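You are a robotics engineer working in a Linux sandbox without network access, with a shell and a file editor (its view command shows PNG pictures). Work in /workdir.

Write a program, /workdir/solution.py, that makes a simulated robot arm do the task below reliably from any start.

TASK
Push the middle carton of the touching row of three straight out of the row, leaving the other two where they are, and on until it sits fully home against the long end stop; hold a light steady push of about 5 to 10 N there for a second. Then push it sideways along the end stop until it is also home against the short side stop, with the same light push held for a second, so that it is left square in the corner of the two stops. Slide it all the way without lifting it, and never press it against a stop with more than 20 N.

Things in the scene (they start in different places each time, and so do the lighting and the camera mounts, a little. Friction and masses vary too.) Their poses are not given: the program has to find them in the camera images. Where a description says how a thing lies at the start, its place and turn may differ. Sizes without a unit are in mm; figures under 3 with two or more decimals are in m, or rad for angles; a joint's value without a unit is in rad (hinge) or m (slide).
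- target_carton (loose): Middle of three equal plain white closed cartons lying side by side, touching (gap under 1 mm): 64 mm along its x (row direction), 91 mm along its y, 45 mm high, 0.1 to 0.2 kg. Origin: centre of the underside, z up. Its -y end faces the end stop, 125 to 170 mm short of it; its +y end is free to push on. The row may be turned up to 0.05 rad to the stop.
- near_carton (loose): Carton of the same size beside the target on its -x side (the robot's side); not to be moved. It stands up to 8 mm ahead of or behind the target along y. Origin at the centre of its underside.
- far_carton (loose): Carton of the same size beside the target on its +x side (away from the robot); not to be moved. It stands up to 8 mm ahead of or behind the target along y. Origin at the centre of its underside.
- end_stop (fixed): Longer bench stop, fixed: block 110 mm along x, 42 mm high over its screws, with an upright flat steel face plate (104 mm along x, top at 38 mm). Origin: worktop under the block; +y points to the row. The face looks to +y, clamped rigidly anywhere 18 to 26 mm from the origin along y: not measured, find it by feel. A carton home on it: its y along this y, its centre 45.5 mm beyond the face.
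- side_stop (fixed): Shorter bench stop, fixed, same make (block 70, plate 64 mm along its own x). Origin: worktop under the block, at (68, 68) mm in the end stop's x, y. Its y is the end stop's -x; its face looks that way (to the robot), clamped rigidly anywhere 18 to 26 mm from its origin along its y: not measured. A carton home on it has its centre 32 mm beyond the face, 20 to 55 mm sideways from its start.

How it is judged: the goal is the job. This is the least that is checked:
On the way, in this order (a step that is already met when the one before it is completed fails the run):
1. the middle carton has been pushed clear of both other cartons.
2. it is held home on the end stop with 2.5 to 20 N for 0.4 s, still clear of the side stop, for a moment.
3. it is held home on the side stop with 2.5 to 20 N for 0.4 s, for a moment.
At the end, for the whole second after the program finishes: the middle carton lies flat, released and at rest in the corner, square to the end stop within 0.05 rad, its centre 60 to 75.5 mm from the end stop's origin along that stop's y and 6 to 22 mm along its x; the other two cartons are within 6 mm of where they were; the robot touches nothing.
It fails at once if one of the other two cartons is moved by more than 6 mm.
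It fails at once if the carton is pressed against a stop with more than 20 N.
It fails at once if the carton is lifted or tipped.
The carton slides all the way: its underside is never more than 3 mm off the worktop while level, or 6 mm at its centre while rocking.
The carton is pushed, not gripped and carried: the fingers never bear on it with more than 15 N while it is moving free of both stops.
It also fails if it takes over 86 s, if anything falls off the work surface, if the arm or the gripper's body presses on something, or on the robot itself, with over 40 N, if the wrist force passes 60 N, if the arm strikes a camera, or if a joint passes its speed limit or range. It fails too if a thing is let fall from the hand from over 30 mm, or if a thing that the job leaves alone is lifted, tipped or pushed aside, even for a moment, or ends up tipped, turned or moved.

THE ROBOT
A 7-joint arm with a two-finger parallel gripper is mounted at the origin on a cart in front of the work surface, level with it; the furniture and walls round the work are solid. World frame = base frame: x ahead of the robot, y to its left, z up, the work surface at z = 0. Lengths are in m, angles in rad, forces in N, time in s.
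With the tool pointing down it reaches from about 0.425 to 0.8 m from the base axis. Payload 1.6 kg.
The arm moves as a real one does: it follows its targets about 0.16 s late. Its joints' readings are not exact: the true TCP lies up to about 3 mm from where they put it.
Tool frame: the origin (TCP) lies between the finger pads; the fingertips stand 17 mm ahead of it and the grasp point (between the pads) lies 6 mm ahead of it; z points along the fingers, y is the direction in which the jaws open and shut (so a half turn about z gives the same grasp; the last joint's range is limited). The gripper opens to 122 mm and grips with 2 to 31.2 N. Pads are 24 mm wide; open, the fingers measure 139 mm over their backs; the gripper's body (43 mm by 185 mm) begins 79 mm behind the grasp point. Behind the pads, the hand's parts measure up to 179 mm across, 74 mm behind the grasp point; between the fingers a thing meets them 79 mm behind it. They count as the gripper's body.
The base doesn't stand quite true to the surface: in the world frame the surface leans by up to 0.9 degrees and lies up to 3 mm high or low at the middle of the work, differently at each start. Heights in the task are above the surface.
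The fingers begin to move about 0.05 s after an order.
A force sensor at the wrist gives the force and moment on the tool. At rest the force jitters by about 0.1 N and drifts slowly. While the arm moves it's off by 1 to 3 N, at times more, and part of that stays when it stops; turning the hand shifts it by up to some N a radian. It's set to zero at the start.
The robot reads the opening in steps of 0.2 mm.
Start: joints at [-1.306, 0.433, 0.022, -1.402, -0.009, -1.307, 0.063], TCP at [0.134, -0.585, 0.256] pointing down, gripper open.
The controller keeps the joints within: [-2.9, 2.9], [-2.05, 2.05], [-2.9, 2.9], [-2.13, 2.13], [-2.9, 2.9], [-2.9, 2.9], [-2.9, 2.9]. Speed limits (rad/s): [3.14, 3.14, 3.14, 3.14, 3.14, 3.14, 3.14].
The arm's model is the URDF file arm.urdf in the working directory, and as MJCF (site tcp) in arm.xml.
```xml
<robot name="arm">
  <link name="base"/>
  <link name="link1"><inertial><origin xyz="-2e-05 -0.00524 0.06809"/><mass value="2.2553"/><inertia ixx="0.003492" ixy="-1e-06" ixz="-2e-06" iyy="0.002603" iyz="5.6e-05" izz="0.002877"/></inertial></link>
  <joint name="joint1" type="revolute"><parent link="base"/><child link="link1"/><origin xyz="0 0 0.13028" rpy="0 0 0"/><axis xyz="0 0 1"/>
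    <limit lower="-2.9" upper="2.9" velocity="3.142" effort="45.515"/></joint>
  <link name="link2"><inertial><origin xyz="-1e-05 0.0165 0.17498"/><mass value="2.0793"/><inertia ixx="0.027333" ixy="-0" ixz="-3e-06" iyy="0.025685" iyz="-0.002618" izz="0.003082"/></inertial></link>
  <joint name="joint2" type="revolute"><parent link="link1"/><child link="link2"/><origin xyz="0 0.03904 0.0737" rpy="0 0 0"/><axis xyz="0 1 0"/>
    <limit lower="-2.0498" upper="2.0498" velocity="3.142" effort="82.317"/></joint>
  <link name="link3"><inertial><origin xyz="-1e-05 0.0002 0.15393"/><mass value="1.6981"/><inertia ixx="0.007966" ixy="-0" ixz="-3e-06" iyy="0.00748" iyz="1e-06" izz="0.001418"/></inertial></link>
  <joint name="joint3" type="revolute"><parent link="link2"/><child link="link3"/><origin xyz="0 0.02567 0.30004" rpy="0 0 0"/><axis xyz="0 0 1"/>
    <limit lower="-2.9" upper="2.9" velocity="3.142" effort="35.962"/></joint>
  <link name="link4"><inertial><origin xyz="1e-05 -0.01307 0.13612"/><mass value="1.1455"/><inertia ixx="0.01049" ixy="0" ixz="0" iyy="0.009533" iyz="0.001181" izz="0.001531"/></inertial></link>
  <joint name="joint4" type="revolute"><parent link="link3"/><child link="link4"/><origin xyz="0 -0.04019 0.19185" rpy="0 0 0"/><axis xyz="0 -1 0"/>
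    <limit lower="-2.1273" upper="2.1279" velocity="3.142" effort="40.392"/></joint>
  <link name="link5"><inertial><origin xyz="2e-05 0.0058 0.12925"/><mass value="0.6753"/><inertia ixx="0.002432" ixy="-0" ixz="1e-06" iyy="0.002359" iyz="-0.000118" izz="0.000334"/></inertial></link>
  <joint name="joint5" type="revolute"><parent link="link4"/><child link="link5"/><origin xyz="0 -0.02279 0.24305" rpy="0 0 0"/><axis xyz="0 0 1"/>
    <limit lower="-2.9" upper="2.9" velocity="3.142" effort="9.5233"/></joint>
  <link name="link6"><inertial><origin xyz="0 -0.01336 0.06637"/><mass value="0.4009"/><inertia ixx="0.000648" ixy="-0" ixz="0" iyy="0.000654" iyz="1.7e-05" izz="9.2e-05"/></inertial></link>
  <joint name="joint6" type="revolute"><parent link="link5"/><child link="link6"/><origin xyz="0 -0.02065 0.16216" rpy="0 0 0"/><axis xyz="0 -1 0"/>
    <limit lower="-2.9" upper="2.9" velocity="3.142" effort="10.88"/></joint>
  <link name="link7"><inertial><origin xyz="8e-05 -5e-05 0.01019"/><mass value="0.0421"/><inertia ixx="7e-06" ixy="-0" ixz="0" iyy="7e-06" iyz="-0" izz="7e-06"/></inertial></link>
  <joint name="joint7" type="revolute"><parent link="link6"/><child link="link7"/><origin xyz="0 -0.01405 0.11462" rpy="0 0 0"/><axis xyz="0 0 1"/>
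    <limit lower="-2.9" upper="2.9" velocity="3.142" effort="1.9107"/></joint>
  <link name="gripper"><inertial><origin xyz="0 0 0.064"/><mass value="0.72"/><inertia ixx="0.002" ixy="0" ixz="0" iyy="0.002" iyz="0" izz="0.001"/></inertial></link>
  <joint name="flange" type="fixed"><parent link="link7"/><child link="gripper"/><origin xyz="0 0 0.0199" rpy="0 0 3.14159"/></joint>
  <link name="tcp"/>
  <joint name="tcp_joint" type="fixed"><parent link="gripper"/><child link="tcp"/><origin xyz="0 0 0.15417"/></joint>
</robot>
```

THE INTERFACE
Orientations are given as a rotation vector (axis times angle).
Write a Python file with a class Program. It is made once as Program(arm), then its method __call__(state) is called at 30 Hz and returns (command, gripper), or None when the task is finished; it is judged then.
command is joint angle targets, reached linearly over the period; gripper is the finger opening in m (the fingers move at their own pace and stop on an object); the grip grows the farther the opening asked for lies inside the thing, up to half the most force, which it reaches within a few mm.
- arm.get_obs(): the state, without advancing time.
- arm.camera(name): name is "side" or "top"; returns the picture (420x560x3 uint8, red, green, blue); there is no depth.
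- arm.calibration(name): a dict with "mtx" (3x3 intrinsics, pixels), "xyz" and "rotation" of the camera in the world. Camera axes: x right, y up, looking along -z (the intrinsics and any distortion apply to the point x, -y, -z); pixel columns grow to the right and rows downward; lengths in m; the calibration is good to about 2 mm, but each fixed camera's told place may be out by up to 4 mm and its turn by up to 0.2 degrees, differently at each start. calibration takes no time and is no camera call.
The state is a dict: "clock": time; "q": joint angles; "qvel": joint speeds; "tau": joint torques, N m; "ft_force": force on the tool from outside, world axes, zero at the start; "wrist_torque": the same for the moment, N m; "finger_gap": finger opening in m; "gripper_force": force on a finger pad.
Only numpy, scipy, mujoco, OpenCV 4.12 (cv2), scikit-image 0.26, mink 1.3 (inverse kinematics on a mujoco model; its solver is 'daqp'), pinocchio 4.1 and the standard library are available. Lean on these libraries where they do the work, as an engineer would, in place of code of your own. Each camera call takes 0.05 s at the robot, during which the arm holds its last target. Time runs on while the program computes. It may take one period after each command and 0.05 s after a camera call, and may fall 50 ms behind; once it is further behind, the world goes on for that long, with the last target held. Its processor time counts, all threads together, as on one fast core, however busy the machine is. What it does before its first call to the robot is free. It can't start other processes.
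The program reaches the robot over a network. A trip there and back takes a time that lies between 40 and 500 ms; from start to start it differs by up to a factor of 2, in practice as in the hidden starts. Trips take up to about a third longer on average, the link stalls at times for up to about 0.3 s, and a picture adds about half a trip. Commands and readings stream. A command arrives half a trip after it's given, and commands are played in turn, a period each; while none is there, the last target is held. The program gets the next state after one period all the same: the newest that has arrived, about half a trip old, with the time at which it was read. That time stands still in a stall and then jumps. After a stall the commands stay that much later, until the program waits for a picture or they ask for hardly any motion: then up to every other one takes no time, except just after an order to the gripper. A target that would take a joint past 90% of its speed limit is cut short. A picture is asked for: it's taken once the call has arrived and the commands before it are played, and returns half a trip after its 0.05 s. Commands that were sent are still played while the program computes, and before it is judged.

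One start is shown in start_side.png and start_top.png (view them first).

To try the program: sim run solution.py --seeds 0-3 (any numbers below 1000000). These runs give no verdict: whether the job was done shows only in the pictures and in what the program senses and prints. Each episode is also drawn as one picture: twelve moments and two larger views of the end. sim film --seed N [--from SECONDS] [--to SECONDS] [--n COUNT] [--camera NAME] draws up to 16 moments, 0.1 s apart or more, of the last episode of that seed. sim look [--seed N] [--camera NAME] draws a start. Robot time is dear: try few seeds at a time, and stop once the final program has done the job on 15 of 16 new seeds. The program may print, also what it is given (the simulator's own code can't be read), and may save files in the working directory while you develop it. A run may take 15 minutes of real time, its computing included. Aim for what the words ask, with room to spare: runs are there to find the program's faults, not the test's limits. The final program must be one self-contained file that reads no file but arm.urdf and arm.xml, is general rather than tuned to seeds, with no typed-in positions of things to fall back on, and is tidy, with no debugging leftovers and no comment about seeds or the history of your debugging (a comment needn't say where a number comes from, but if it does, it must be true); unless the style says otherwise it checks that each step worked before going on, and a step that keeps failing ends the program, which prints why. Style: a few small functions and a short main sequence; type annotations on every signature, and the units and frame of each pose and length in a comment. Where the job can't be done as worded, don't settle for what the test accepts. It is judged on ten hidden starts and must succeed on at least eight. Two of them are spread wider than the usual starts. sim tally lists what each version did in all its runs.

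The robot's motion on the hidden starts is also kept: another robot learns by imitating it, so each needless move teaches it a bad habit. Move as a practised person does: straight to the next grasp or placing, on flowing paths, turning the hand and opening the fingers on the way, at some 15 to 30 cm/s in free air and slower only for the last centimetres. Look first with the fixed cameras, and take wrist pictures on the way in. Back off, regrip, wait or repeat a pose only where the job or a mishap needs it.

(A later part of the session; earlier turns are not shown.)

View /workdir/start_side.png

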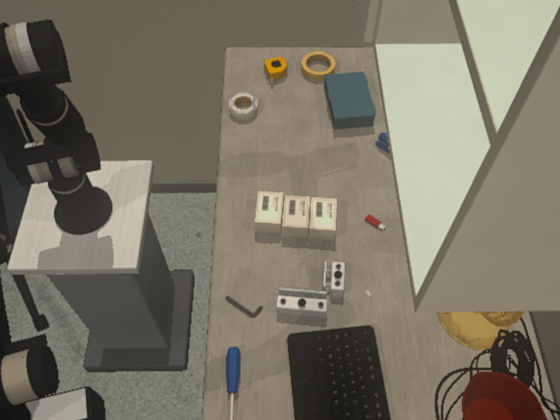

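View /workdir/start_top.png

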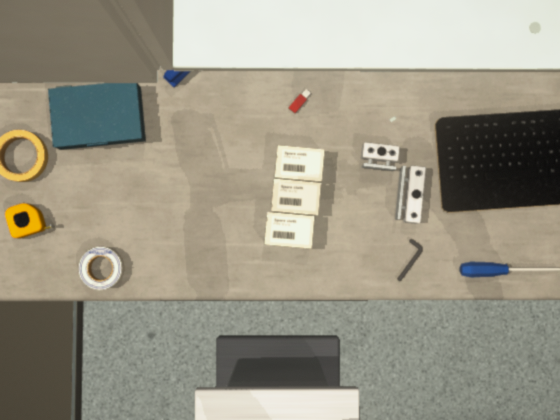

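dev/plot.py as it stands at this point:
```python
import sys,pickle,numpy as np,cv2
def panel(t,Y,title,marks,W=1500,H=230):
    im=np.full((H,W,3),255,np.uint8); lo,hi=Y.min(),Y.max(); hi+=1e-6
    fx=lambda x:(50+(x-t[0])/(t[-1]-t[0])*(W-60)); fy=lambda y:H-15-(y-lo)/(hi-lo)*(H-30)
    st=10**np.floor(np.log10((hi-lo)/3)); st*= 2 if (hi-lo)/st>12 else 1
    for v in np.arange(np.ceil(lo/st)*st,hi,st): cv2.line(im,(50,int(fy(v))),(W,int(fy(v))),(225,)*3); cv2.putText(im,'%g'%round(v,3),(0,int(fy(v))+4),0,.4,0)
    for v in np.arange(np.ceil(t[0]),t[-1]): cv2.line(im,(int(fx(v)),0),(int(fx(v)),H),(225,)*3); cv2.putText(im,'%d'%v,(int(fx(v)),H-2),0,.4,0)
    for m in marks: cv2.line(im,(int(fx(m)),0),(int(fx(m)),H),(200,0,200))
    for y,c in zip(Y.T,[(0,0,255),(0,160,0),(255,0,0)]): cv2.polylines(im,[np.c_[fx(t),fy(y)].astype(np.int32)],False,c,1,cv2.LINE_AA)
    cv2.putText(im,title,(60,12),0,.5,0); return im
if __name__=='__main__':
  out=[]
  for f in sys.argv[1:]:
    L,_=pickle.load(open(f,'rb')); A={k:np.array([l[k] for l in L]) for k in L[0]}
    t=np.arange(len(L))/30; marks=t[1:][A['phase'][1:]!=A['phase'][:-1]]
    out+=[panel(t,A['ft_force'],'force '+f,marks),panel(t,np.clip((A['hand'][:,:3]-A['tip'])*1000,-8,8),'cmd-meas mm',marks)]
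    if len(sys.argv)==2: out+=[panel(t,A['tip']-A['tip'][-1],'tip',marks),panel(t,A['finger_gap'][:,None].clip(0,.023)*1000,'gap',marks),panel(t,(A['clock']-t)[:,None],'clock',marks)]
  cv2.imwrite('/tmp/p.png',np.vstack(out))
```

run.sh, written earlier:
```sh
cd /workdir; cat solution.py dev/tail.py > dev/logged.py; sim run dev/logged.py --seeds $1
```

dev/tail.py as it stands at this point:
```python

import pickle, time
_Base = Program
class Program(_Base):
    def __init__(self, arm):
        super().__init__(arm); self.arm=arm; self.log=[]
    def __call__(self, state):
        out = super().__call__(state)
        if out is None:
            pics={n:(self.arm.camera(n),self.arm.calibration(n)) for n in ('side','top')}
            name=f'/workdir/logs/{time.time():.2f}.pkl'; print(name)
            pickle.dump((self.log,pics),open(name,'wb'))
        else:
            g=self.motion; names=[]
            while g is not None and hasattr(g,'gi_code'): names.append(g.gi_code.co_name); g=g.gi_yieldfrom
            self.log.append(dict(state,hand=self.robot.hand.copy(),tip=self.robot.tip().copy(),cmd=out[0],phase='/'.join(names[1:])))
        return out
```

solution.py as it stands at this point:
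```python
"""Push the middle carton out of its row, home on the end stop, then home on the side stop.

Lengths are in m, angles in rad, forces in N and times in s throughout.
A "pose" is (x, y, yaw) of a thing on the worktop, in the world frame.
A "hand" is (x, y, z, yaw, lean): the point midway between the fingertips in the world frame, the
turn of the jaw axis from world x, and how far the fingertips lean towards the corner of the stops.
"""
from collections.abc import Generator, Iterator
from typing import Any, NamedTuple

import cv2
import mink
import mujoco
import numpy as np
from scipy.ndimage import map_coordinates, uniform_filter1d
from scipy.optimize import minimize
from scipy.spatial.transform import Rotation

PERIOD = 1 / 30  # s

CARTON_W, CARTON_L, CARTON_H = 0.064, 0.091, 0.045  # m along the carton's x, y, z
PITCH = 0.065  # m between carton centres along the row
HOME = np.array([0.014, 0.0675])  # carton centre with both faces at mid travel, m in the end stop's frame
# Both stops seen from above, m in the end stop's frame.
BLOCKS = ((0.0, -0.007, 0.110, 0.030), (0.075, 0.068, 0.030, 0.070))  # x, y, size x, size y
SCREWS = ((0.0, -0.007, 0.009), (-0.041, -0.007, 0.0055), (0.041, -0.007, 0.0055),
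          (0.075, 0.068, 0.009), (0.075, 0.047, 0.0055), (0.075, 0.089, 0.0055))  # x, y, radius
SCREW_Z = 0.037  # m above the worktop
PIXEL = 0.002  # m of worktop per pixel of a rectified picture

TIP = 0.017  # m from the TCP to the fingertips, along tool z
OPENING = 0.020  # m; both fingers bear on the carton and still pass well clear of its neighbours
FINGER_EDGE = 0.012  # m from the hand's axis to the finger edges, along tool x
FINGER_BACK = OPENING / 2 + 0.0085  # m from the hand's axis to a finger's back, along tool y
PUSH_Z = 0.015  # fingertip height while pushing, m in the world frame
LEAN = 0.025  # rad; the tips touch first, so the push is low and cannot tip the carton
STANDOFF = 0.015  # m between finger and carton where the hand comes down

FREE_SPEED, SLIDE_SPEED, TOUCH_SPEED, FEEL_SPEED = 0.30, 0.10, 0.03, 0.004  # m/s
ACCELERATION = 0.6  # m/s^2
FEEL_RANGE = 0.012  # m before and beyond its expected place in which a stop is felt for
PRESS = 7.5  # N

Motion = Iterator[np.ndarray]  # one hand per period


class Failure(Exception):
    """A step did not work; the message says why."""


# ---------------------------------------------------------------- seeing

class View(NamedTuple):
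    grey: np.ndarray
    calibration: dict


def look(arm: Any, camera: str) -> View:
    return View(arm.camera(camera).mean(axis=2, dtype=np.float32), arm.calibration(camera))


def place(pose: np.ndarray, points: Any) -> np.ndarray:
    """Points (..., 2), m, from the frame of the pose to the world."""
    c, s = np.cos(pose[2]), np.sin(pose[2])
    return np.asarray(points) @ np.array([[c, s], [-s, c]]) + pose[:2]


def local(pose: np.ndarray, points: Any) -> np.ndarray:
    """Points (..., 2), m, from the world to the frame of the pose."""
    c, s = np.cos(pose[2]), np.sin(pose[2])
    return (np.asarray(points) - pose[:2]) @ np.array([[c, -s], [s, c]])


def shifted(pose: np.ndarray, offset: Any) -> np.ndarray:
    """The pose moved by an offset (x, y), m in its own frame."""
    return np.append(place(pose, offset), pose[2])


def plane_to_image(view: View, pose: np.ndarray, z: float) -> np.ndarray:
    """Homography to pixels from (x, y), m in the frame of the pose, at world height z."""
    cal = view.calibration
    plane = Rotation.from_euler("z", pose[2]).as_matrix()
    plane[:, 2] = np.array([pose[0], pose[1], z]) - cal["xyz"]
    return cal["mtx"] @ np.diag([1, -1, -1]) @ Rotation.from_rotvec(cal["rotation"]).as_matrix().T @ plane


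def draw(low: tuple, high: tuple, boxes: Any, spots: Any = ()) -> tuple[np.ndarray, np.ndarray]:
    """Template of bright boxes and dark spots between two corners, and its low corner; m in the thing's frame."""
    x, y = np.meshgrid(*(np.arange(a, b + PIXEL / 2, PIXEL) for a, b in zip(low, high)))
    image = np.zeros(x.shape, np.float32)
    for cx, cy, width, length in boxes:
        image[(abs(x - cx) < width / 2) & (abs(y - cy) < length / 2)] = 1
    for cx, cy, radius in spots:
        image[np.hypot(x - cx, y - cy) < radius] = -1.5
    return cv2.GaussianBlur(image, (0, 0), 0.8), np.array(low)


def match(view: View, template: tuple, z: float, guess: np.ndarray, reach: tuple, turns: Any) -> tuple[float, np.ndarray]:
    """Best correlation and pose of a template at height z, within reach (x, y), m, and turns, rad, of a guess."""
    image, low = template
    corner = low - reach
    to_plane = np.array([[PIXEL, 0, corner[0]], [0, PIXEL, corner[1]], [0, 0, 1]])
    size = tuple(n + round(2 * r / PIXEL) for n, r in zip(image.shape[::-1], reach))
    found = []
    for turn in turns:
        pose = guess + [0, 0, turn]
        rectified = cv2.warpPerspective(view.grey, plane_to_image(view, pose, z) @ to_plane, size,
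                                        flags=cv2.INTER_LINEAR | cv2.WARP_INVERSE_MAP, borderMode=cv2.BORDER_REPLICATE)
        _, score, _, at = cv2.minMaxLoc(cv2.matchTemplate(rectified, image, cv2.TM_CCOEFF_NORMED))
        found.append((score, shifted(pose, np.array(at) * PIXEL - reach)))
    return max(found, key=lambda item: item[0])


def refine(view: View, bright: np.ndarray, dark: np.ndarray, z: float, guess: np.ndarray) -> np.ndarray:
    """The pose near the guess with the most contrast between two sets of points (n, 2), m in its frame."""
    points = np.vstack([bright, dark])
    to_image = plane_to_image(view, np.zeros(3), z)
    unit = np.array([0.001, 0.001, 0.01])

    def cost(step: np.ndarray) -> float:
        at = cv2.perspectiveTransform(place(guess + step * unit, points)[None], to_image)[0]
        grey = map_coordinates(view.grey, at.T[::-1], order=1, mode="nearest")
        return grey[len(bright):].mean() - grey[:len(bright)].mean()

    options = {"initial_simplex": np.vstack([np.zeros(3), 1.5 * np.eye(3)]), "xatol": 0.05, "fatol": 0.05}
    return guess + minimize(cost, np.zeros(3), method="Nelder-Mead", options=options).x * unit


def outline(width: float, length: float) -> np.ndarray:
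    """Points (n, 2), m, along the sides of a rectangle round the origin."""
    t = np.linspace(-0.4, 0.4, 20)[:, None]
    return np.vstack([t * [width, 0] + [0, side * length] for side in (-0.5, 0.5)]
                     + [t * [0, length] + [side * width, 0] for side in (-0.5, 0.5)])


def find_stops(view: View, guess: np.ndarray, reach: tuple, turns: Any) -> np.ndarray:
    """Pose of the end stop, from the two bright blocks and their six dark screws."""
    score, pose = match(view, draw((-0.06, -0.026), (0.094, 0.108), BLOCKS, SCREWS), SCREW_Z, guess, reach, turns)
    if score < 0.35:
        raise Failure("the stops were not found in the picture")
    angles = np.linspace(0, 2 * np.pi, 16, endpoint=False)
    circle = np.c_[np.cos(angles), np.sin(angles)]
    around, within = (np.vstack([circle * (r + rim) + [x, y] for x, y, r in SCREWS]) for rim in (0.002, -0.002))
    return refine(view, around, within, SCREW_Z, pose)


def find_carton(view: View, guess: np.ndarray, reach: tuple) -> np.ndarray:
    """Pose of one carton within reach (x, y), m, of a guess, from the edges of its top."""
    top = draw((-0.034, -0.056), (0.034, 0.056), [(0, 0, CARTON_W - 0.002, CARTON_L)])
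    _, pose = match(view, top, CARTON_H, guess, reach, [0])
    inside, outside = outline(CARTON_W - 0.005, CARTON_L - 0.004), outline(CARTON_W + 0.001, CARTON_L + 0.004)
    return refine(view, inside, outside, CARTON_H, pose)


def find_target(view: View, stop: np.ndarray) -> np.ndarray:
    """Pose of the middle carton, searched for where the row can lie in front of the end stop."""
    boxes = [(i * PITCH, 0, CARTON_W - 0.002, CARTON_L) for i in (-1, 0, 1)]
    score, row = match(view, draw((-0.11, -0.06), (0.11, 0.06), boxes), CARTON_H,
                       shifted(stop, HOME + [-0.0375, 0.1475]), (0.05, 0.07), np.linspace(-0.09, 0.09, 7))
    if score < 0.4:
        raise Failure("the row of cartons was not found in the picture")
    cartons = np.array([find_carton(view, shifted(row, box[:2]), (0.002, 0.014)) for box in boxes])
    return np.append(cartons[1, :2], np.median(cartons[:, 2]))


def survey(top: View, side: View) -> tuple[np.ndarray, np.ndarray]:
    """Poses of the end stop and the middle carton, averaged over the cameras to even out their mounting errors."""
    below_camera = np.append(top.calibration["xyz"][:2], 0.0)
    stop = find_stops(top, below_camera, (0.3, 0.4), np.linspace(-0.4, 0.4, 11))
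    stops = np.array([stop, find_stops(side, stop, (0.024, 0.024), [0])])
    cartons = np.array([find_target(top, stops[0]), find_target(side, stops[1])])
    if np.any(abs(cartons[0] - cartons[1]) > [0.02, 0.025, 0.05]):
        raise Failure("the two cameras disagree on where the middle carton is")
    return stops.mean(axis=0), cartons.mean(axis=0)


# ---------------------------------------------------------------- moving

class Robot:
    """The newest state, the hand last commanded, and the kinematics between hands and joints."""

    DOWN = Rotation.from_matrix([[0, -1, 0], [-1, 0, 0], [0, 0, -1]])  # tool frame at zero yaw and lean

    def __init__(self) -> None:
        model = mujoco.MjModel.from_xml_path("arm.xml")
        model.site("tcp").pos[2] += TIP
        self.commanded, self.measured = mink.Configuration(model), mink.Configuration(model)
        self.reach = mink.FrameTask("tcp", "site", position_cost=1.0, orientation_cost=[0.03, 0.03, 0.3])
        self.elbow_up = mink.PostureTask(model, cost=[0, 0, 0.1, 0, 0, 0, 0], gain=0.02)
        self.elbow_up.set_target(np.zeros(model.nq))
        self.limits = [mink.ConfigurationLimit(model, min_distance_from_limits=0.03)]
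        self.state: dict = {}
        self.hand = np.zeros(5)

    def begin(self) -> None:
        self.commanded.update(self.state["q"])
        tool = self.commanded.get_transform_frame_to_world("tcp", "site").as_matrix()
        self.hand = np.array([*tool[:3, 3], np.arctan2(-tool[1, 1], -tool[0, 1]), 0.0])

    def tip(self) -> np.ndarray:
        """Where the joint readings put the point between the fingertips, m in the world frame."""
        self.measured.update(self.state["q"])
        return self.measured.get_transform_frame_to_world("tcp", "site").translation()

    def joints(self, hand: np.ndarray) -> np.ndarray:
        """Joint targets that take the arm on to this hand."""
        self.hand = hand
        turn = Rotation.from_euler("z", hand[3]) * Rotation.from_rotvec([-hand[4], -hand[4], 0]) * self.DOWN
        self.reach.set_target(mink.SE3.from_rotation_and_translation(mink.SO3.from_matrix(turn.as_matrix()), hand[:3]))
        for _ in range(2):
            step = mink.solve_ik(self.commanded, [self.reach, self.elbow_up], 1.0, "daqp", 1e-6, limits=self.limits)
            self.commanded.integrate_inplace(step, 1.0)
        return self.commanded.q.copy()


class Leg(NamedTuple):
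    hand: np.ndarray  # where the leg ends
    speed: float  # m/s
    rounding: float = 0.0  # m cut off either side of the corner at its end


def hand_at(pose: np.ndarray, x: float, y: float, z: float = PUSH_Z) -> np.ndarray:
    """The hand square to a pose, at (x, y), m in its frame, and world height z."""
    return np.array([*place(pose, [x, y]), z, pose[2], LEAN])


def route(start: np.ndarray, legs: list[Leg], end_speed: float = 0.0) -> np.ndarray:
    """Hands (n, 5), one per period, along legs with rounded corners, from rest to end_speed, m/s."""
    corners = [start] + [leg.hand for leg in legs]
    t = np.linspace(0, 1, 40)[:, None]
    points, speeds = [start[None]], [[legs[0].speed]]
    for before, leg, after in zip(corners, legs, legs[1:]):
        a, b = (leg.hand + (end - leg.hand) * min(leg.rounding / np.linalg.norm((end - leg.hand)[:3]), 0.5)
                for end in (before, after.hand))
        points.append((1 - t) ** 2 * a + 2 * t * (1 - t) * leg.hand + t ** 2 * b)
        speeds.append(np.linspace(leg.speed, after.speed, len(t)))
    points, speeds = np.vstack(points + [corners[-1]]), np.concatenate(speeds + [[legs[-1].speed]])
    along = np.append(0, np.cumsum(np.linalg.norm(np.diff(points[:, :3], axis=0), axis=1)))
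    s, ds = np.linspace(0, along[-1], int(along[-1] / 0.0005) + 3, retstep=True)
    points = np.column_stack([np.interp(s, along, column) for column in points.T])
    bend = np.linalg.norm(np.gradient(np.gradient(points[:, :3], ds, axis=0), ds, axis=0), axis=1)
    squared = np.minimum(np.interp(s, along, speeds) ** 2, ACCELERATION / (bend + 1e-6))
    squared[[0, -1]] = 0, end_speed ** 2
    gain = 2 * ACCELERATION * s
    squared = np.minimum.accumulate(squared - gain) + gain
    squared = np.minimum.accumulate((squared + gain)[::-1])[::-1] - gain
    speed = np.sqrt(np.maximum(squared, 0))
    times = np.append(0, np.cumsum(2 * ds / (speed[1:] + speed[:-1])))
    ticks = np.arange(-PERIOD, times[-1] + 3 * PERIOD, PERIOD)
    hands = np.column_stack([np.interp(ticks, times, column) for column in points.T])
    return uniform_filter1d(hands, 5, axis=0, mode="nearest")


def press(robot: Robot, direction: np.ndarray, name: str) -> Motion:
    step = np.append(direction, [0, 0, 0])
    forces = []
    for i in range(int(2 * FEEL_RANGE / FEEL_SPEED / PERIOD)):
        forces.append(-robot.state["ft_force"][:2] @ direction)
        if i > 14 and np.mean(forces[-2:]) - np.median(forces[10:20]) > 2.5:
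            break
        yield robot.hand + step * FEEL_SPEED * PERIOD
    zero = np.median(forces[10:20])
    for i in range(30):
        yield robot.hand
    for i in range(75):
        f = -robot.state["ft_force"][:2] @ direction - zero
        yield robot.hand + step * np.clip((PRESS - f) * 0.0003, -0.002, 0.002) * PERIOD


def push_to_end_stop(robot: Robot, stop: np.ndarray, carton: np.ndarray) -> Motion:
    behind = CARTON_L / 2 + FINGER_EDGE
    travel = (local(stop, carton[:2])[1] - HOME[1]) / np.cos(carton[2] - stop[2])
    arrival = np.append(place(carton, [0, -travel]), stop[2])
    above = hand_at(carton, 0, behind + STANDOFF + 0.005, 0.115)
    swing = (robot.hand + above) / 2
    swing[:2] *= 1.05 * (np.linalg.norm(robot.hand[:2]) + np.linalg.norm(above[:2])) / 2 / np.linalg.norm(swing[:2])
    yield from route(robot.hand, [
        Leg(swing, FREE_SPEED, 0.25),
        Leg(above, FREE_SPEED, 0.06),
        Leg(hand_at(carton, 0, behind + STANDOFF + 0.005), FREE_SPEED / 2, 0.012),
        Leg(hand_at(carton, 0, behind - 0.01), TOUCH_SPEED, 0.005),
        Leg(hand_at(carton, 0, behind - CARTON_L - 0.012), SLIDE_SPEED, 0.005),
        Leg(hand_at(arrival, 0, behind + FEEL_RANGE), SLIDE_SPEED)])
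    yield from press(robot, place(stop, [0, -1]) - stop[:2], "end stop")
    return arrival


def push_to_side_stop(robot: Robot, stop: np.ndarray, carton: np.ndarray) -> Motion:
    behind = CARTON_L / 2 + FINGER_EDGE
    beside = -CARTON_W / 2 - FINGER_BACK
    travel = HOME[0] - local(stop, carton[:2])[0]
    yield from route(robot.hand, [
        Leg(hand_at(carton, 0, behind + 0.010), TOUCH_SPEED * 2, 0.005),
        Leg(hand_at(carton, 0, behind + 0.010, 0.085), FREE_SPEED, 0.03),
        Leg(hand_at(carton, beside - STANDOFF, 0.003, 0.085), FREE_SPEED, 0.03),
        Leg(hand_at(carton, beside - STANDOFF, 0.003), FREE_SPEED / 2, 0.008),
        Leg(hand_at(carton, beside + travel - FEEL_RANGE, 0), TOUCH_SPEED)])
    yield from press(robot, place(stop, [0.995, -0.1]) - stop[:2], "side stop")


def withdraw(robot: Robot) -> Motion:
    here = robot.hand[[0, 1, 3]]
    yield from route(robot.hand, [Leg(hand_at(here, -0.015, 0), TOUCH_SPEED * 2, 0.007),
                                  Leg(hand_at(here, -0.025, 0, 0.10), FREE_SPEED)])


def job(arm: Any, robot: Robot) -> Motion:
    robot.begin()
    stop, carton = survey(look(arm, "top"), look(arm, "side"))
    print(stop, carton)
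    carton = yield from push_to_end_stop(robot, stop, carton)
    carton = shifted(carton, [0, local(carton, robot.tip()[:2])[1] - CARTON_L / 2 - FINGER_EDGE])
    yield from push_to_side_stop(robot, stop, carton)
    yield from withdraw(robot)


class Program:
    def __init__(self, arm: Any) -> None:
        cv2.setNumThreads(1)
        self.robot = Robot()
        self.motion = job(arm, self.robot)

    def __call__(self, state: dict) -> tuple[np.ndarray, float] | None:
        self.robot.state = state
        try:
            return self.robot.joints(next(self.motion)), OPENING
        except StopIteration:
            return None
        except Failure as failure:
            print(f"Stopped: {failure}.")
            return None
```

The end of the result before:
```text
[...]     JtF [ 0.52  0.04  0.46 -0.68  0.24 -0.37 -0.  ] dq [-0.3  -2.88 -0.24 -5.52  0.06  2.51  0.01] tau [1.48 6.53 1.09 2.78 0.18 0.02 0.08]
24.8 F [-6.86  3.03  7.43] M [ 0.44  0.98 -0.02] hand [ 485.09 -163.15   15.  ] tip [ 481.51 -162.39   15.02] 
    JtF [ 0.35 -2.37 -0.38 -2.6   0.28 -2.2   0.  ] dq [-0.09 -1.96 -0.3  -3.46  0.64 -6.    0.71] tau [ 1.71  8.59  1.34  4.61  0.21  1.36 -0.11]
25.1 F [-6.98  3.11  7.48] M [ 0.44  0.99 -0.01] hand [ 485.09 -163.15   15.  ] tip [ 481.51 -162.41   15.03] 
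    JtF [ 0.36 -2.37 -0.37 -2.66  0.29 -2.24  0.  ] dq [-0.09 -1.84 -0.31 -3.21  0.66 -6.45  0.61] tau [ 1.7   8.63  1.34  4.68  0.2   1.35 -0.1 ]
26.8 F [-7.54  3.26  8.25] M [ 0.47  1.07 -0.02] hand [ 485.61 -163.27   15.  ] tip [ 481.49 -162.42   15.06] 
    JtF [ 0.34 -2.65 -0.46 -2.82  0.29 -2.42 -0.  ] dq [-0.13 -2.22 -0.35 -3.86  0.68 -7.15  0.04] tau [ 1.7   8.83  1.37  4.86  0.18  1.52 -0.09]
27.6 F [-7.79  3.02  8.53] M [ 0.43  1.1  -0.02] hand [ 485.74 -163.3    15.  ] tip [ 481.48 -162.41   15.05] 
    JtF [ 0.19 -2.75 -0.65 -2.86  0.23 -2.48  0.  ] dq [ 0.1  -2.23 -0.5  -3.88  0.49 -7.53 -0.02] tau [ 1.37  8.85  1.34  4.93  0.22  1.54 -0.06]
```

```bash
cd /workdir; python - <<'E'
s=open('solution.py').read()
a=s.index('FREE_SPEED, SLIDE'); b=s.index('Motion = ')
s=s[:a]+'''HOP_Z = 0.08  # fingertip height while crossing the carton, m in the world frame
HUG = 0.04  # rad by which the side push is aimed into the end stop, to keep the carton home on it

FREE_SPEED, SLIDE_SPEED, TOUCH_SPEED, FEEL_SPEED = 0.30, 0.12, 0.04, 0.007  # m/s
ACCELERATION = 0.6  # m/s^2
FEEL_FROM, FEEL_PAST = 0.008, 0.018  # m before and beyond its expected place that a stop is felt for
TOUCH, PRESS, BLOCKED = 2.5, 7.2, 15.0  # N: a stop is felt; the push to hold; something is in the way
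PRESS_BAND = (5.5, 9.5)  # N
HOLD = 3.0  # s
LEAD = 0.0035  # m by which the target must lead the blocked fingers for a push of about PRESS
PRESS_GAIN, DRAG_GAIN = 0.0005, 0.00015  # m/s per N of error, along the push and upwards

'''+s[b:]
s=s.replace('STANDOFF = 0.015  # m between finger and carton where the hand comes down\n\n','STANDOFF = 0.018  # m between finger and carton where the hand comes down\n')
s=s.replace(', end_speed: float = 0.0) -> np',') -> np').replace('from rest to end_speed, m/s.','from rest to rest.').replace('= 0, end_speed ** 2','= 0')
a=s.index('def press(');b=s.index('class Program')
s=s[:a]+'''def follow(robot: Robot, legs: list[Leg]) -> Generator[np.ndarray, None, np.ndarray]:
    """Move along the legs; returns the wrist force over the last half second, N in world axes."""
    forces = []
    for hand in route(robot.hand, legs):
        forces.append(robot.state["ft_force"])
        if np.linalg.norm(np.mean(forces[-3:], axis=0)) > BLOCKED:
            raise Failure("the hand ran into something")
        yield hand
    return np.median(forces[-15:], axis=0)


def press(robot: Robot, heading: float, idle: np.ndarray, name: str) -> Motion:
    """Creep along a world heading, rad, until the carton is home on the named stop, and hold the light push.

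    idle is the wrist force while the carton slides freely, N in world axes. The target leads the measured
    fingers by only a few mm, so the arm's own give bounds the force however late the readings come.
    """
    start, direction = robot.hand, np.array([np.cos(heading), np.sin(heading), 0.0])
    lead, advance, rise = LEAD, 0.0, 0.0  # m
    began = held_since = before = robot.state["clock"]
    while before - held_since < HOLD:
        now, force = robot.state["clock"], robot.state["ft_force"] - idle
        push, reached = -force @ direction, (robot.tip() - start[:3]) @ direction
        if reached > FEEL_FROM + FEEL_PAST:
            raise Failure(f"the carton did not meet the {name}")
        if now - began > 12:
            raise Failure(f"no steady push could be held on the {name}")
        if not PRESS_BAND[0] < push < PRESS_BAND[1]:
            held_since = now
        if push > TOUCH:
            dt = min(now - before, PERIOD)
            lead = min(lead + PRESS_GAIN * (PRESS - push) * dt, 2 * LEAD)
            # The arm gives downwards too; easing up keeps the fingers from pinning the carton to the worktop.
            rise = np.clip(rise + DRAG_GAIN * (force[2] - 1.0) * dt, -0.001, 0.0015)
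        step = FEEL_SPEED * PERIOD
        advance += np.clip(reached + lead - advance, -step if push > TOUCH else 0.0, step)
        before = now
        yield start + [*(advance * direction[:2]), rise, 0, 0]
    print(name, 'err %.1f push %.1f lead %.1f rise %.2f' % ((reached - FEEL_FROM) * 1e3, push, lead * 1e3, rise * 1e3), force.round(1), idle.round(1))


# ---------------------------------------------------------------- the job

def push_to_end_stop(robot: Robot, stop: np.ndarray, carton: np.ndarray) -> Generator[np.ndarray, None, np.ndarray]:
    """Swing in behind the carton, push it out of the row and home; returns its pose there."""
    behind = CARTON_L / 2 + FINGER_EDGE
    travel = (local(stop, carton[:2])[1] - HOME[1]) / np.cos(carton[2] - stop[2])
    arrival = np.append(place(carton, [0, -travel]), stop[2])
    above = hand_at(carton, 0, behind + STANDOFF, 0.115)
    swing = (robot.hand + above) / 2  # pushed outwards, so that the path goes round the base
    swing[:2] *= 1.05 * (np.linalg.norm(robot.hand[:2]) + np.linalg.norm(above[:2])) / 2 / np.linalg.norm(swing[:2])
    idle = yield from follow(robot, [
        Leg(swing, FREE_SPEED, 0.25),
        Leg(above, FREE_SPEED, 0.06),
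        Leg(hand_at(carton, 0, behind + STANDOFF), FREE_SPEED / 2, 0.01),
        Leg(hand_at(carton, 0, behind - 0.008), TOUCH_SPEED, 0.003),
        Leg(hand_at(carton, 0, behind - CARTON_L - 0.01), SLIDE_SPEED, 0.003),  # clear of the row: now square up
        Leg(hand_at(arrival, 0, behind + FEEL_FROM + 0.004), SLIDE_SPEED / 2, 0.001),
        Leg(hand_at(arrival, 0, behind + FEEL_FROM), FEEL_SPEED)])
    yield from press(robot, stop[2] - np.pi / 2, idle, "end stop")
    return shifted(arrival, [0, local(arrival, robot.tip()[:2])[1] - behind])


def push_to_side_stop(robot: Robot, stop: np.ndarray, carton: np.ndarray) -> Motion:
    """Hop over the carton's corner and push it along the end stop and home, with the back of a finger."""
    released = CARTON_L / 2 + FINGER_EDGE + 0.008
    beside = -CARTON_W / 2 - FINGER_BACK
    feel = beside + HOME[0] - local(stop, carton[:2])[0] - FEEL_FROM
    down = beside - STANDOFF
    idle = yield from follow(robot, [
        Leg(hand_at(carton, 0, released), SLIDE_SPEED, 0.005),
        Leg(hand_at(carton, 0, released, HOP_Z), FREE_SPEED, 0.03),
        Leg(hand_at(carton, down, HUG * (feel - down), HOP_Z), FREE_SPEED, 0.03),
        Leg(hand_at(carton, down, HUG * (feel - down)), FREE_SPEED / 2, 0.008),
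        Leg(hand_at(carton, feel - 0.004, HUG * 0.004), TOUCH_SPEED, 0.001),
        Leg(hand_at(carton, feel, 0), FEEL_SPEED)])
    yield from press(robot, stop[2] - HUG, idle, "side stop")


def withdraw(robot: Robot) -> Motion:
    """Let go of the carton, then lift the hand clear."""
    here = robot.hand[[0, 1, 3]]
    yield from follow(robot, [Leg(hand_at(here, -0.016, 0), SLIDE_SPEED, 0.008),
                              Leg(hand_at(here, -0.02, 0, 0.10), FREE_SPEED)])


def job(arm: Any, robot: Robot) -> Motion:
    robot.begin()
    stop, carton = survey(look(arm, "top"), look(arm, "side"))
    carton = yield from push_to_end_stop(robot, stop, carton)
    yield from push_to_side_stop(robot, stop, carton)
    yield from withdraw(robot)


'''+s[b:]
open('solution.py','w').write(s)
t=open('dev/tail.py').read()
t=t.replace("self.log=[]","self.log=[]; self.first={}; cam=arm.camera\n        outer=self\n        class Spy:\n            def camera(s,n):\n                im=cam(n); outer.first.setdefault(n,(im,arm.calibration(n))); return im\n            def calibration(s,n): return arm.calibration(n)\n        self.motion=job(Spy(),self.robot)").replace("(self.log,pics)","(self.log,(self.first,pics))")
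open('dev/tail.py','w').write(t)
E
sh dev/run.sh 1-2; python dev/plot.py $(ls logs/*|tail -2)
```

View /tmp/p.png

```text
seed 1: ran (24.97 s, 0.08 s of it while the program computed)
  peaks (forces smoothed over 0.04 s; joint_speed as a share of its limit): {'wrist_N': 9.27, 'joint_speed': 0.21}
  printed:
    end stop err 0.9 push 6.5 lead 5.4 rise 0.86 [-0.7  6.4  2.2] [-0.1  0.5 -0.4]
    side stop err 3.5 push 6.3 lead 5.4 rise 1.50 [-6.3  0.8  4. ] [-0.5 -0.  -0.5]
    /workdir/logs/1799219794.29.pkl
seed 2: ran (29.43 s, 0.08 s of it while the program computed)
  peaks (forces smoothed over 0.04 s; joint_speed as a share of its limit): {'wrist_N': 10.76, 'joint_speed': 0.23}
  printed:
    end stop err 3.9 push 6.7 lead 5.1 rise -0.04 [0.8 6.6 1. ] [-0.   0.5 -0.4]
    side stop err -1.2 push 6.9 lead 6.0 rise 1.50 [-6.7  2.5  5.1] [-1.   1.  -0.2]
    /workdir/logs/1799219798.52.pkl
seed 1 drawn, picture: /workdir/pics/film_25_1.png
seed 2 drawn, picture: /workdir/pics/film_25_2.png
2 run
```

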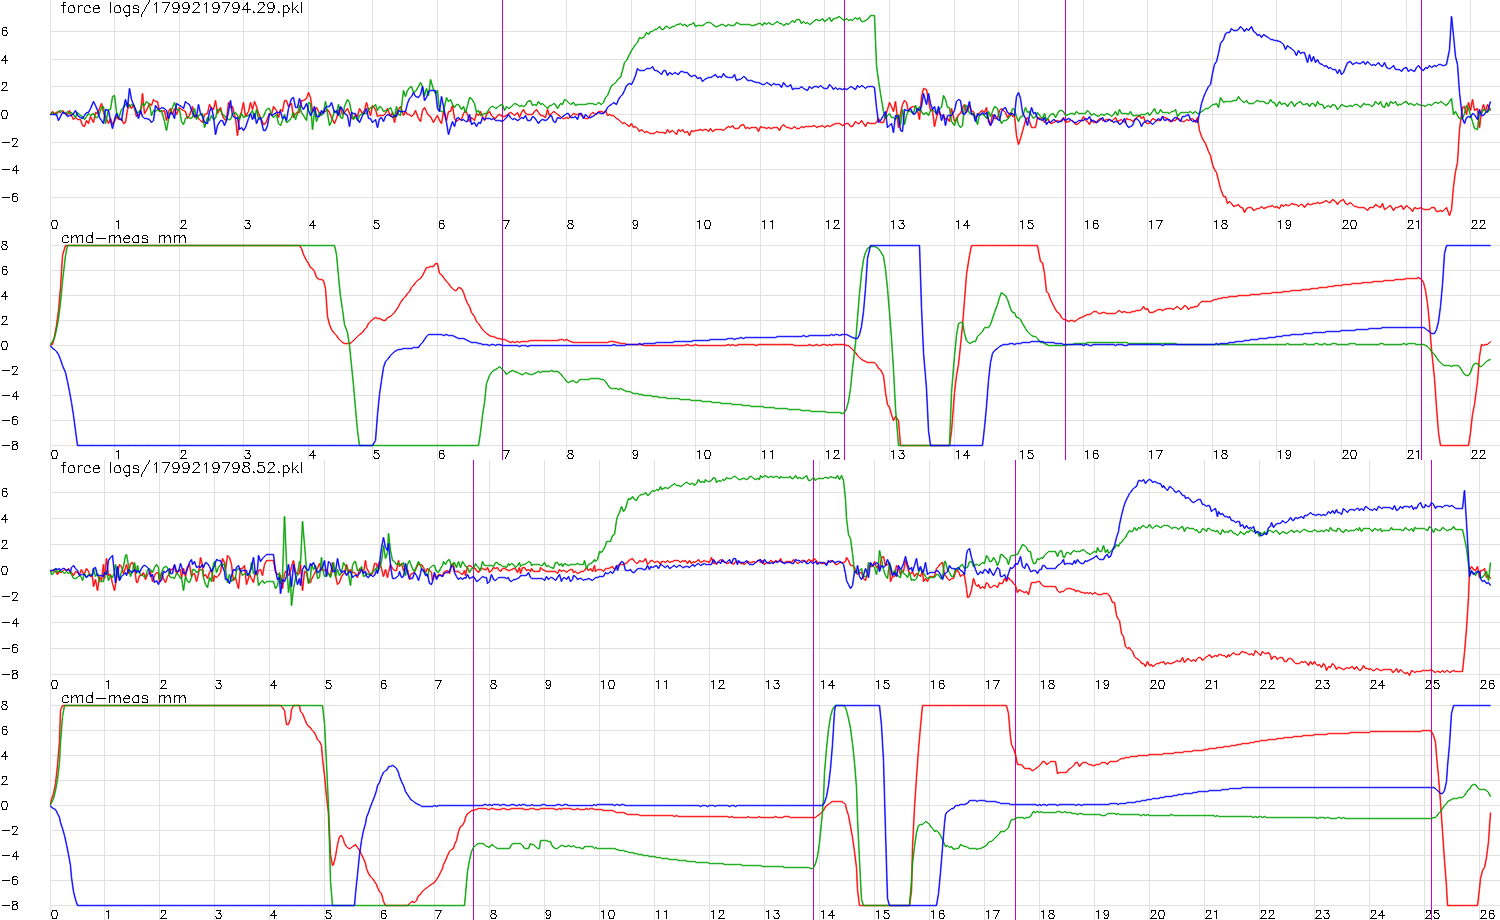

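```bash
cd /workdir; cat > dev/eval.py <<'E'
import sys; sys.path.insert(0,'.')
import solution as S,pickle,numpy as np,cv2
np.set_printoptions(precision=1,suppress=True,linewidth=200)
T=[]
for f in sys.argv[1:]:
    L,(a,b)=pickle.load(open(f,'rb')); A={k:np.array([l[k] for l in L]) for k in L[0]}
    V=lambda p:S.View(p[0].mean(2,dtype='f'),p[1])
    stop,c=S.survey(V(a['top']),V(a['side']))
    st,ss=[S.find_stops(V(a[n]),stop,(.024,.024),[0]) for n in('top','side')]
    ct=S.find_target(V(a['top']),st); mv=[]
    for i in(-1,1):
        n0=S.find_carton(V(a['top']),S.shifted(ct,[i*.065,0]),(.002,.014)); n1=S.find_carton(V(b['top']),n0,(.002,.002)); mv.append(S.local(n0,n1[:2])*1e3)
    e=S.find_carton(V(b['side']),S.shifted(ss,S.HOME),(.01,.01))
    r=S.Rotation.from_euler('z',-stop[2]); F=r.apply(A['ft_force']); tt=np.arange(len(F))
    h=[]
    for ph,ax,sg in(('end_stop',1,1),('side_stop',0,-1)):
        idx=np.where([ph in p and 'press' in p for p in A['phase']])[0]
        if len(idx):
            w=F[idx[0]:idx[-1]+25]; p=w[:,ax]*sg; k=(p>5)&(p<10); h.append('%s %.1fs max %.1f F%s'%(ph[:4],k.sum()/30,p.max(),F[idx[-1]]))
    low=A['hand'][:,2]<.02
    print(f[-10:-4],'stop',stop*1e3,'final',S.local(ss,e[:2])*1e3,'%.3f'%(e[2]-ss[2]),'nb',*mv,*h,'zmin %.1f q4 %.3f'%(A['tip'][:,2].min()*1e3,abs(A['q'][:,3]).max()))
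    M=np.array([[.0004,0,-.08],[0,-.0004,.14],[0,0,1]])
    T.append(cv2.warpPerspective(b['side'][0][...,::-1],S.plane_to_image(V(b['side']),ss,.041)@M,(450,450),flags=cv2.INTER_CUBIC|cv2.WARP_INVERSE_MAP))
while len(T)%4: T.append(T[0]*0)
cv2.imwrite('/tmp/e.png',np.vstack([np.hstack(T[i:i+4]) for i in range(0,len(T),4)]))
E
python dev/eval.py $(ls logs/*|tail -2); python - <<'E'
import pickle,glob,numpy as np
np.set_printoptions(precision=1,suppress=True,linewidth=200)
L,_=pickle.load(open(sorted(glob.glob('/workdir/logs/*'))[-1],'rb'))
for i in list(range(135,235,3))+list(range(415,530,3)): l=L[i]; print('%.2f'%(i/30),l['hand'][:3]*1e3,l['tip']*1e3,l['ft_force'])
E
```

View /tmp/e.png

```text
794.29 stop [ 555.  -207.2  105.8] final [16. 60.] 0.011 nb [ 0.3 -0.2] [-0.8  0. ] end_ 3.7s max 7.2 F[-0.   6.9  1.8] side 3.6s max 7.1 F[-6.7  1.5  3.5] zmin 14.1 q4 2.006
798.52 stop [ 528.7 -172.6  -97.6] final [13.8 67.7] -0.013 nb [ 0.3 -0. ] [-0.5 -0. ] end_ 4.0s max 7.4 F[0.  7.1 0.5] side 6.3s max 8.3 F[-8.   2.6  4.9] zmin 11.9 q4 2.094
4.50 [533.1 121.9  85.1] [523.1  50.1 127.9] [-0.3 -0.3 -1. ]
4.60 [533.3 124.6  71.9] [526.   75.5 125.1] [-1.5  3.8  0.1]
4.70 [533.3 125.2  57.3] [527.1  87.  121.1] [-0.9 -1.  -0. ]
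4.80 [533.3 125.2  42.3] [527.5 100.  114.5] [-0.4  0.1  0.6]
4.90 [533.3 125.1  28.7] [528.3 109.8 108.1] [ 0.6 -0.5 -0.1]
5.00 [533.1 123.4  19.6] [530.7 116.9  99.6] [-0.  -0.5  0.7]
5.10 [532.5 118.8  15.8] [536.4 124.9  82.5] [-0.4 -0.5  0.5]
5.20 [531.9 114.   15. ] [536.  125.5  69. ] [-0.4 -0.4 -0.1]
5.30 [531.4 110.   15. ] [533.8 125.3  52.5] [-0.5 -0.2 -0.2]
5.40 [530.9 106.1  15. ] [534.2 125.3  40.6] [ 0.5  0.3 -0.4]
5.50 [530.3 101.7  15. ] [533.6 125.3  27.5] [-0.1  0.4 -0.5]
5.60 [529.3  94.2  15. ] [532.7 124.   20.5] [-0.6 -0.  -0.4]
5.70 [527.9  83.1  15. ] [532.2 119.3  17. ] [-0.1 -0.5 -0.2]
5.80 [526.3  71.2  15. ] [531.8 114.5  15.6] [-0.  -0.3 -0.5]
5.90 [524.8  59.3  15. ] [530.9 109.8  14.3] [ 0.5 -0.  -0.4]
6.00 [523.2  47.4  15. ] [530.1 105.2  13.2] [0.7 0.1 0.5]
6.10 [521.7  35.5  15. ] [530.2 101.8  12.3] [0.1 0.9 1.8]
6.20 [520.2  23.6  15. ] [529.9  96.5  11.9] [0.5 1.5 0.4]
6.30 [518.7  12.2  15. ] [527.1  81.2  12.1] [ 0.   0.4 -0.5]
6.40 [517.4   3.7  15. ] [525.8  69.4  13.1] [ 0.5  0.5 -0.5]
6.50 [516.3  -2.4  15. ] [524.4  55.3  14.2] [ 0.1  0.5 -0.2]
6.60 [515.2  -8.3  15. ] [522.9  43.5  14.6] [-0.2  0.1 -0.6]
6.70 [514.1 -14.2  15. ] [521.4  30.6  15. ] [ 0.6  0.7 -0.8]
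6.80 [513.  -20.1  15. ] [519.8  19.   15.1] [ 0.3 -0.1 -0. ]
6.90 [511.9 -26.   15. ] [518.4   9.1  15.1] [ 0.   0.2 -1. ]
7.00 [510.9 -31.4  15. ] [517.1   1.8  15.1] [-0.3  0.4 -0.1]
7.10 [510.5 -34.1  15. ] [515.9  -4.4  15.1] [-0.3  0.2 -0.4]
7.20 [510.4 -35.   15. ] [514.8 -10.4  15. ] [-0.1  0.5 -0.2]
7.30 [510.4 -35.7  15. ] [513.9 -15.3  15. ] [0.5 0.3 0.4]
7.40 [510.3 -36.3  15. ] [513.1 -19.7  15. ] [-0.   0.2 -0.4]
7.50 [510.2 -36.9  15. ] [511.8 -26.6  15. ] [-0.3  0.7 -0.7]
7.60 [510.2 -37.1  15. ] [510.9 -31.8  15. ] [ 0.3  0.2 -0.3]
7.70 [510.2 -37.4  15. ] [510.6 -34.   15. ] [ 0.1  0.2 -0.5]
7.80 [510.1 -38.1  15. ] [510.4 -35.   15. ] [-0.2  0.3 -0.8]
13.83 [508.5 -54.1  15. ] [509.5 -49.1  15. ] [0.8 7.  0.7]
13.93 [508.6 -53.8  15. ] [509.5 -49.1  15. ] [0.9 7.  0.7]
14.03 [508.9 -50.5  15. ] [509.5 -49.1  15. ] [0.6 7.1 0.6]
14.13 [509.5 -44.6  15.7] [509.5 -49.1  15. ] [0.6 7.2 0.4]
14.23 [509.8 -41.4  19.9] [509.5 -49.1  15. ] [0.7 7.1 0.8]
14.33 [509.8 -41.   29.6] [509.5 -49.1  15. ] [0.5 7.3 0.7]
14.43 [509.8 -41.1  44.5] [509.6 -49.1  15. ] [0.7 6.9 0.5]
14.53 [508.6 -41.9  59.5] [509.5 -48.9  15.1] [ 0.8  2.7 -1.1]
14.63 [504.6 -45.   70.4] [508.3 -48.4  16.3] [ 0.2 -0.1 -0.1]
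14.73 [497.1 -50.7  77.1] [505.5 -46.2  22.3] [-0.1  0.  -0.5]
14.83 [486.  -59.1  79.7] [504.2 -45.3  27.3] [-0.8 -0.4  0.2]
14.93 [471.4 -70.2  80. ] [507.5 -44.   45.4] [0.3 0.5 0.6]
15.03 [457.2 -80.9  79.5] [507.7 -44.3  59.1] [ 0.2 -0.3  0.7]
15.13 [446.8 -88.8  76.4] [503.6 -45.7  70. ] [1.  0.9 0.4]
15.23 [439.9 -94.   69.1] [500.7 -50.   76.5] [ 0.5 -0.6  0.9]
15.33 [436.3 -96.7  57.5] [484.7 -61.3  80.2] [-0.5 -0.4 -0.4]
15.43 [435.5 -97.3  43.1] [469.8 -71.3  80.4] [ 0.3 -0.5  0.4]
15.53 [435.5 -97.3  29.2] [460.1 -79.1  79.8] [-0.1 -0.2  0.6]
15.63 [436.6 -97.5  19.8] [447.5 -89.1  75.4] [-0.2 -0.1  0.1]
15.73 [440.5 -98.   15.8] [440.7 -94.8  68.4] [-0.5 -0.7  0.4]
15.83 [445.1 -98.7  15. ] [438.7 -97.1  60.2] [-0.5  0.1  0.3]
15.93 [449.  -99.2  15. ] [437.1 -97.9  45.1] [-0.6 -0.4  0.6]
16.03 [453.  -99.8  15. ] [436.7 -98.   39.7] [-0.4 -0.5 -0.2]
16.13 [ 457.  -100.3   15. ] [438.4 -98.3  23.8] [ 0.2 -0.3  0. ]
16.23 [ 460.9 -100.9   15. ] [439.2 -98.1  18.4] [ 0.7 -0.5 -0.7]
16.33 [ 464.9 -101.4   15. ] [441.3 -98.1  15.5] [-0.6  0.1 -0. ]
16.43 [ 468.8 -102.    15. ] [442.9 -98.4  15.3] [-0.6 -0.4  0.1]
16.53 [ 472.8 -102.5   15. ] [448.  -99.1  15. ] [-0.1  0.1  0.3]
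16.63 [ 476.8 -103.1   15. ] [452.8 -99.7  15. ] [-0.3  0.1 -0.3]
16.73 [ 480.7 -103.6   15. ] [ 455.5 -100.1   14.7] [-2.   0.7  1.7]
16.83 [ 484.6 -104.1   15. ] [ 461.2 -100.7   14.7] [-1.1  0.5  0.1]
16.93 [ 487.2 -104.5   15. ] [ 464.8 -101.    14.7] [-1.4  0.5 -0. ]
17.03 [ 488.2 -104.6   15. ] [ 468.6 -101.4   14.7] [-0.9  1.1 -0. ]
17.13 [ 488.8 -104.7   15. ] [ 473.2 -101.8   14.7] [-1.3  0.7 -0.2]
17.23 [ 489.5 -104.8   15. ] [ 477.2 -102.4   14.8] [-1.3  0.4  0.2]
17.33 [ 490.1 -104.9   15. ] [ 479.9 -102.8   14.8] [-1.   1.2 -0.4]
17.43 [ 490.5 -105.    15. ] [ 483.1 -103.2   14.9] [-0.5  0.5 -0.3]
17.53 [ 490.6 -105.    15. ] [ 486.1 -103.8   14.9] [-1.   1.2  0.2]
17.63 [ 491.1 -105.    15. ] [ 487.8 -104.    15. ] [-1.4  1.6  0.9]
```

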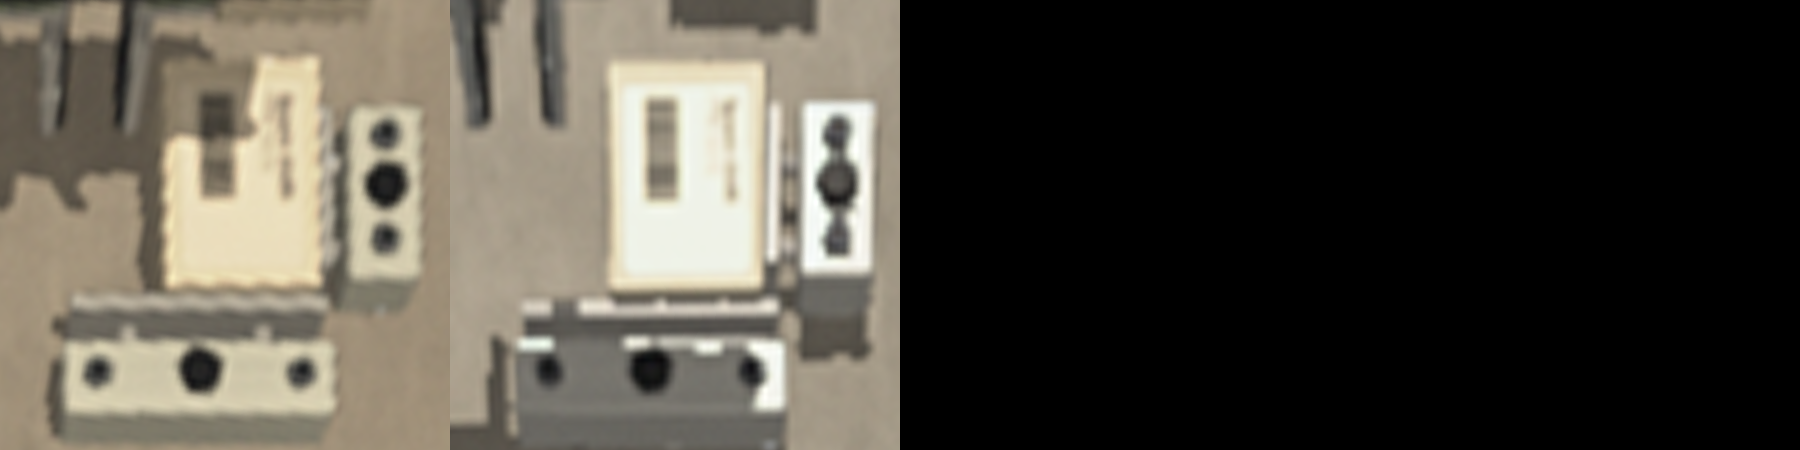

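```bash
cd /workdir; python - <<'E'
s=open('solution.py').read()
def rep(a,b):
    global s
    assert a in s,a
    s=s.replace(a,b)
rep('''    grey: np.ndarray
''','''    grey: np.ndarray  # log brightness, so that contrast is the same in light and in shadow
''')
rep('View(arm.camera(camera).mean(axis=2, dtype=np.float32),','View(np.log(arm.camera(camera).mean(axis=2, dtype=np.float32) + 20),')
rep('''def draw(''','''def detail(image: np.ndarray) -> np.ndarray:
    """The image without its noise and its broad shading."""
    return cv2.GaussianBlur(image, (0, 0), 0.8) - cv2.blur(image, (9, 9))


def draw(''')
rep('return cv2.GaussianBlur(image, (0, 0), 0.8), np.array(low)','return detail(image), np.array(low)')
rep('cv2.matchTemplate(rectified,','cv2.matchTemplate(detail(rectified),')
a=s.index('def refine(');b=s.index('def outline(')
s=s[:a]+'''def refine(view: View, bright: np.ndarray, dark: np.ndarray, z: float, guess: np.ndarray, reach: tuple) -> tuple[float, np.ndarray]:
    """Best contrast and pose for pairs of points (n, 2), m in the thing's frame, within reach (x, y), m, of a guess."""
    points = np.vstack([bright, dark])
    to_image = plane_to_image(view, guess, z)
    unit = np.array([0.001, 0.001, 0.01])  # m, m, rad per step

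    def cost(step: np.ndarray) -> float:
        at = cv2.perspectiveTransform(place(step * unit, points)[None], to_image)[0]
        light, shade = map_coordinates(view.grey, at.T[::-1], order=1, mode="nearest").reshape(2, -1)
        return -np.mean((light - shade) / (abs(light - shade) + 0.3))  # saturating, so no shadow's edge dominates

    xs, ys = (np.arange(-r, r + PIXEL / 2, PIXEL) for r in reach)
    first = min((np.array([x, y, 0]) / unit for x in xs for y in ys), key=cost)
    options = {"initial_simplex": first + np.vstack([np.zeros(3), 1.5 * np.eye(3)]), "xatol": 0.05, "fatol": 0.001}
    best = minimize(cost, first, method="Nelder-Mead", options=options)
    x, y, turn = best.x * unit
    return -best.fun, shifted(guess, [x, y]) + [0, 0, turn]


'''+s[b:]
rep('SCREW_Z, pose)','SCREW_Z, pose, (0.002, 0.002))[1]')
a=s.index('    top = draw((-0.034');b=s.index('def find_target')
s=s[:a]+'''    inside, outside = outline(CARTON_W - 0.005, CARTON_L - 0.004), outline(CARTON_W + 0.001, CARTON_L + 0.004)
    contrast, pose = refine(view, inside, outside, CARTON_H, guess, reach)
    SC.append(('c',contrast))
    if contrast < 0.1:
        raise Failure("no carton was seen where one should be")
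    return pose


'''+s[b:]
rep('(0.002, 0.014)','(0.004, 0.014)')
rep("    if score < 0.35:","    SC.append(('s',score))\n    if score < 0.2:")
rep("    if score < 0.4:","    SC.append(('r',score))\n    if score < 0.2:")
rep("PERIOD = 1","SC=[]\nPERIOD = 1")
rep('HOLD = 3.0','HOLD = 1.0'); rep('LEAD = 0.0035','LEAD = 0.0045'); rep('0.0005, 0.00015','0.0008, 0.0004')
rep('(force[2] - 1.0) * dt, -0.001, 0.0015)','(force[2] - DRAG) * dt, 0.0, 0.0025)')
rep('PRESS_BAND = ','DRAG = 2.0  # N of downward drag on the carton that is let be\nPRESS_BAND = ')
rep('FINGER_EDGE + 0.008','FINGER_EDGE + 0.010')
rep('Leg(hand_at(carton, 0, released), SLIDE_SPEED, 0.005)','Leg(hand_at(carton, 0, released, robot.hand[2]), TOUCH_SPEED, 0.003)')
rep('Leg(hand_at(here, -0.016, 0), SLIDE_SPEED, 0.008)','Leg(hand_at(here, -0.018, 0, robot.hand[2]), SLIDE_SPEED / 2, 0.006)')
open('solution.py','w').write(s)
E
sed -i "s/S.View(p\[0\].mean(2,dtype='f'),p\[1\])/S.View(np.log(p[0].mean(2,dtype='f')+20),p[1])/" dev/eval.py
cat > dev/shadow.py <<'E'
import sys; sys.path.insert(0,'.')
import solution as S,pickle,glob,numpy as np,cv2,time
np.set_printoptions(precision=2,suppress=True,linewidth=200)
rng=np.random.default_rng(0); V=lambda im,c:S.View(np.log(im.mean(2,dtype='f')+20),c)
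E=[];clean=[];sh=[];D2=[]
for f in sorted(glob.glob('data/cap*')):
    D=pickle.load(open(f,'rb')); S.SC.clear(); t=time.process_time(); ref=np.r_[S.survey(V(*D['top']),V(*D['side']))[:2]]; t=time.process_time()-t; clean+=S.SC
    c=[S.find_target(V(*D[n]),ref[:3]) for n in D]; D2.append(c[0]-c[1])
    for k in range(8):
        S.SC.clear(); p=(ref[:2] if k%2 else ref[3:5])+rng.normal(0,.03,2); a=rng.uniform(0,6.28); vs=[]
        for n in('top','side'):
            im,c=D[n]; H=np.linalg.inv(S.plane_to_image(V(im,c),np.r_[p,a],.04)); u,v=np.meshgrid(np.arange(560.),np.arange(420.))
            w=cv2.perspectiveTransform(np.dstack([u,v]),H); m=(w[...,0]>0)&((abs(w[...,1])<.04)|(k<4))
            vs.append(V(im*(1-.45*cv2.GaussianBlur(m.astype('f'),(0,0),.7))[...,None],c))
        try: E.append(np.r_[S.survey(*vs)[:2]]-ref)
        except S.Failure as e: print(f,k,e)
        sh+=S.SC
print(t,'max err',abs(np.array(E)).max(0)*1e3,'cam diff',np.mean(D2,0)*1e3,np.std(D2,0)*1e3)
for k in 'src': print(k,[min(v for n,v in L if n==k) for L in(clean,sh)])
E
python dev/shadow.py; python dev/eval.py $(ls logs/*|tail -2)
```

```text
0.11254848800000161 max err [0.19 0.12 1.23 0.12 0.55 3.42] cam diff [ 0.47  0.96 -3.43] [3.76 4.01 7.39]
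s [0.5986441373825073, 0.5845621228218079]
r [0.48514533042907715, 0.44352781772613525]
c [np.float64(0.4037342071533203), np.float64(0.2717754542827606)]
794.29 stop [ 554.9 -207.3  105.3] final [15.8 69.7] 0.006 nb [ 0.4 -0.1] [-0.8  0. ] end_ 3.7s max 7.2 F[-0.   6.9  1.8] side 3.6s max 7.1 F[-6.7  1.4  3.5] zmin 14.1 q4 2.006
798.52 stop [ 528.7 -172.6  -97.6] final [13.8 67.5] -0.013 nb [0.3 0. ] [-0.5 -0. ] end_ 4.0s max 7.4 F[0.  7.1 0.5] side 6.3s max 8.3 F[-8.   2.6  4.9] zmin 11.9 q4 2.094
```

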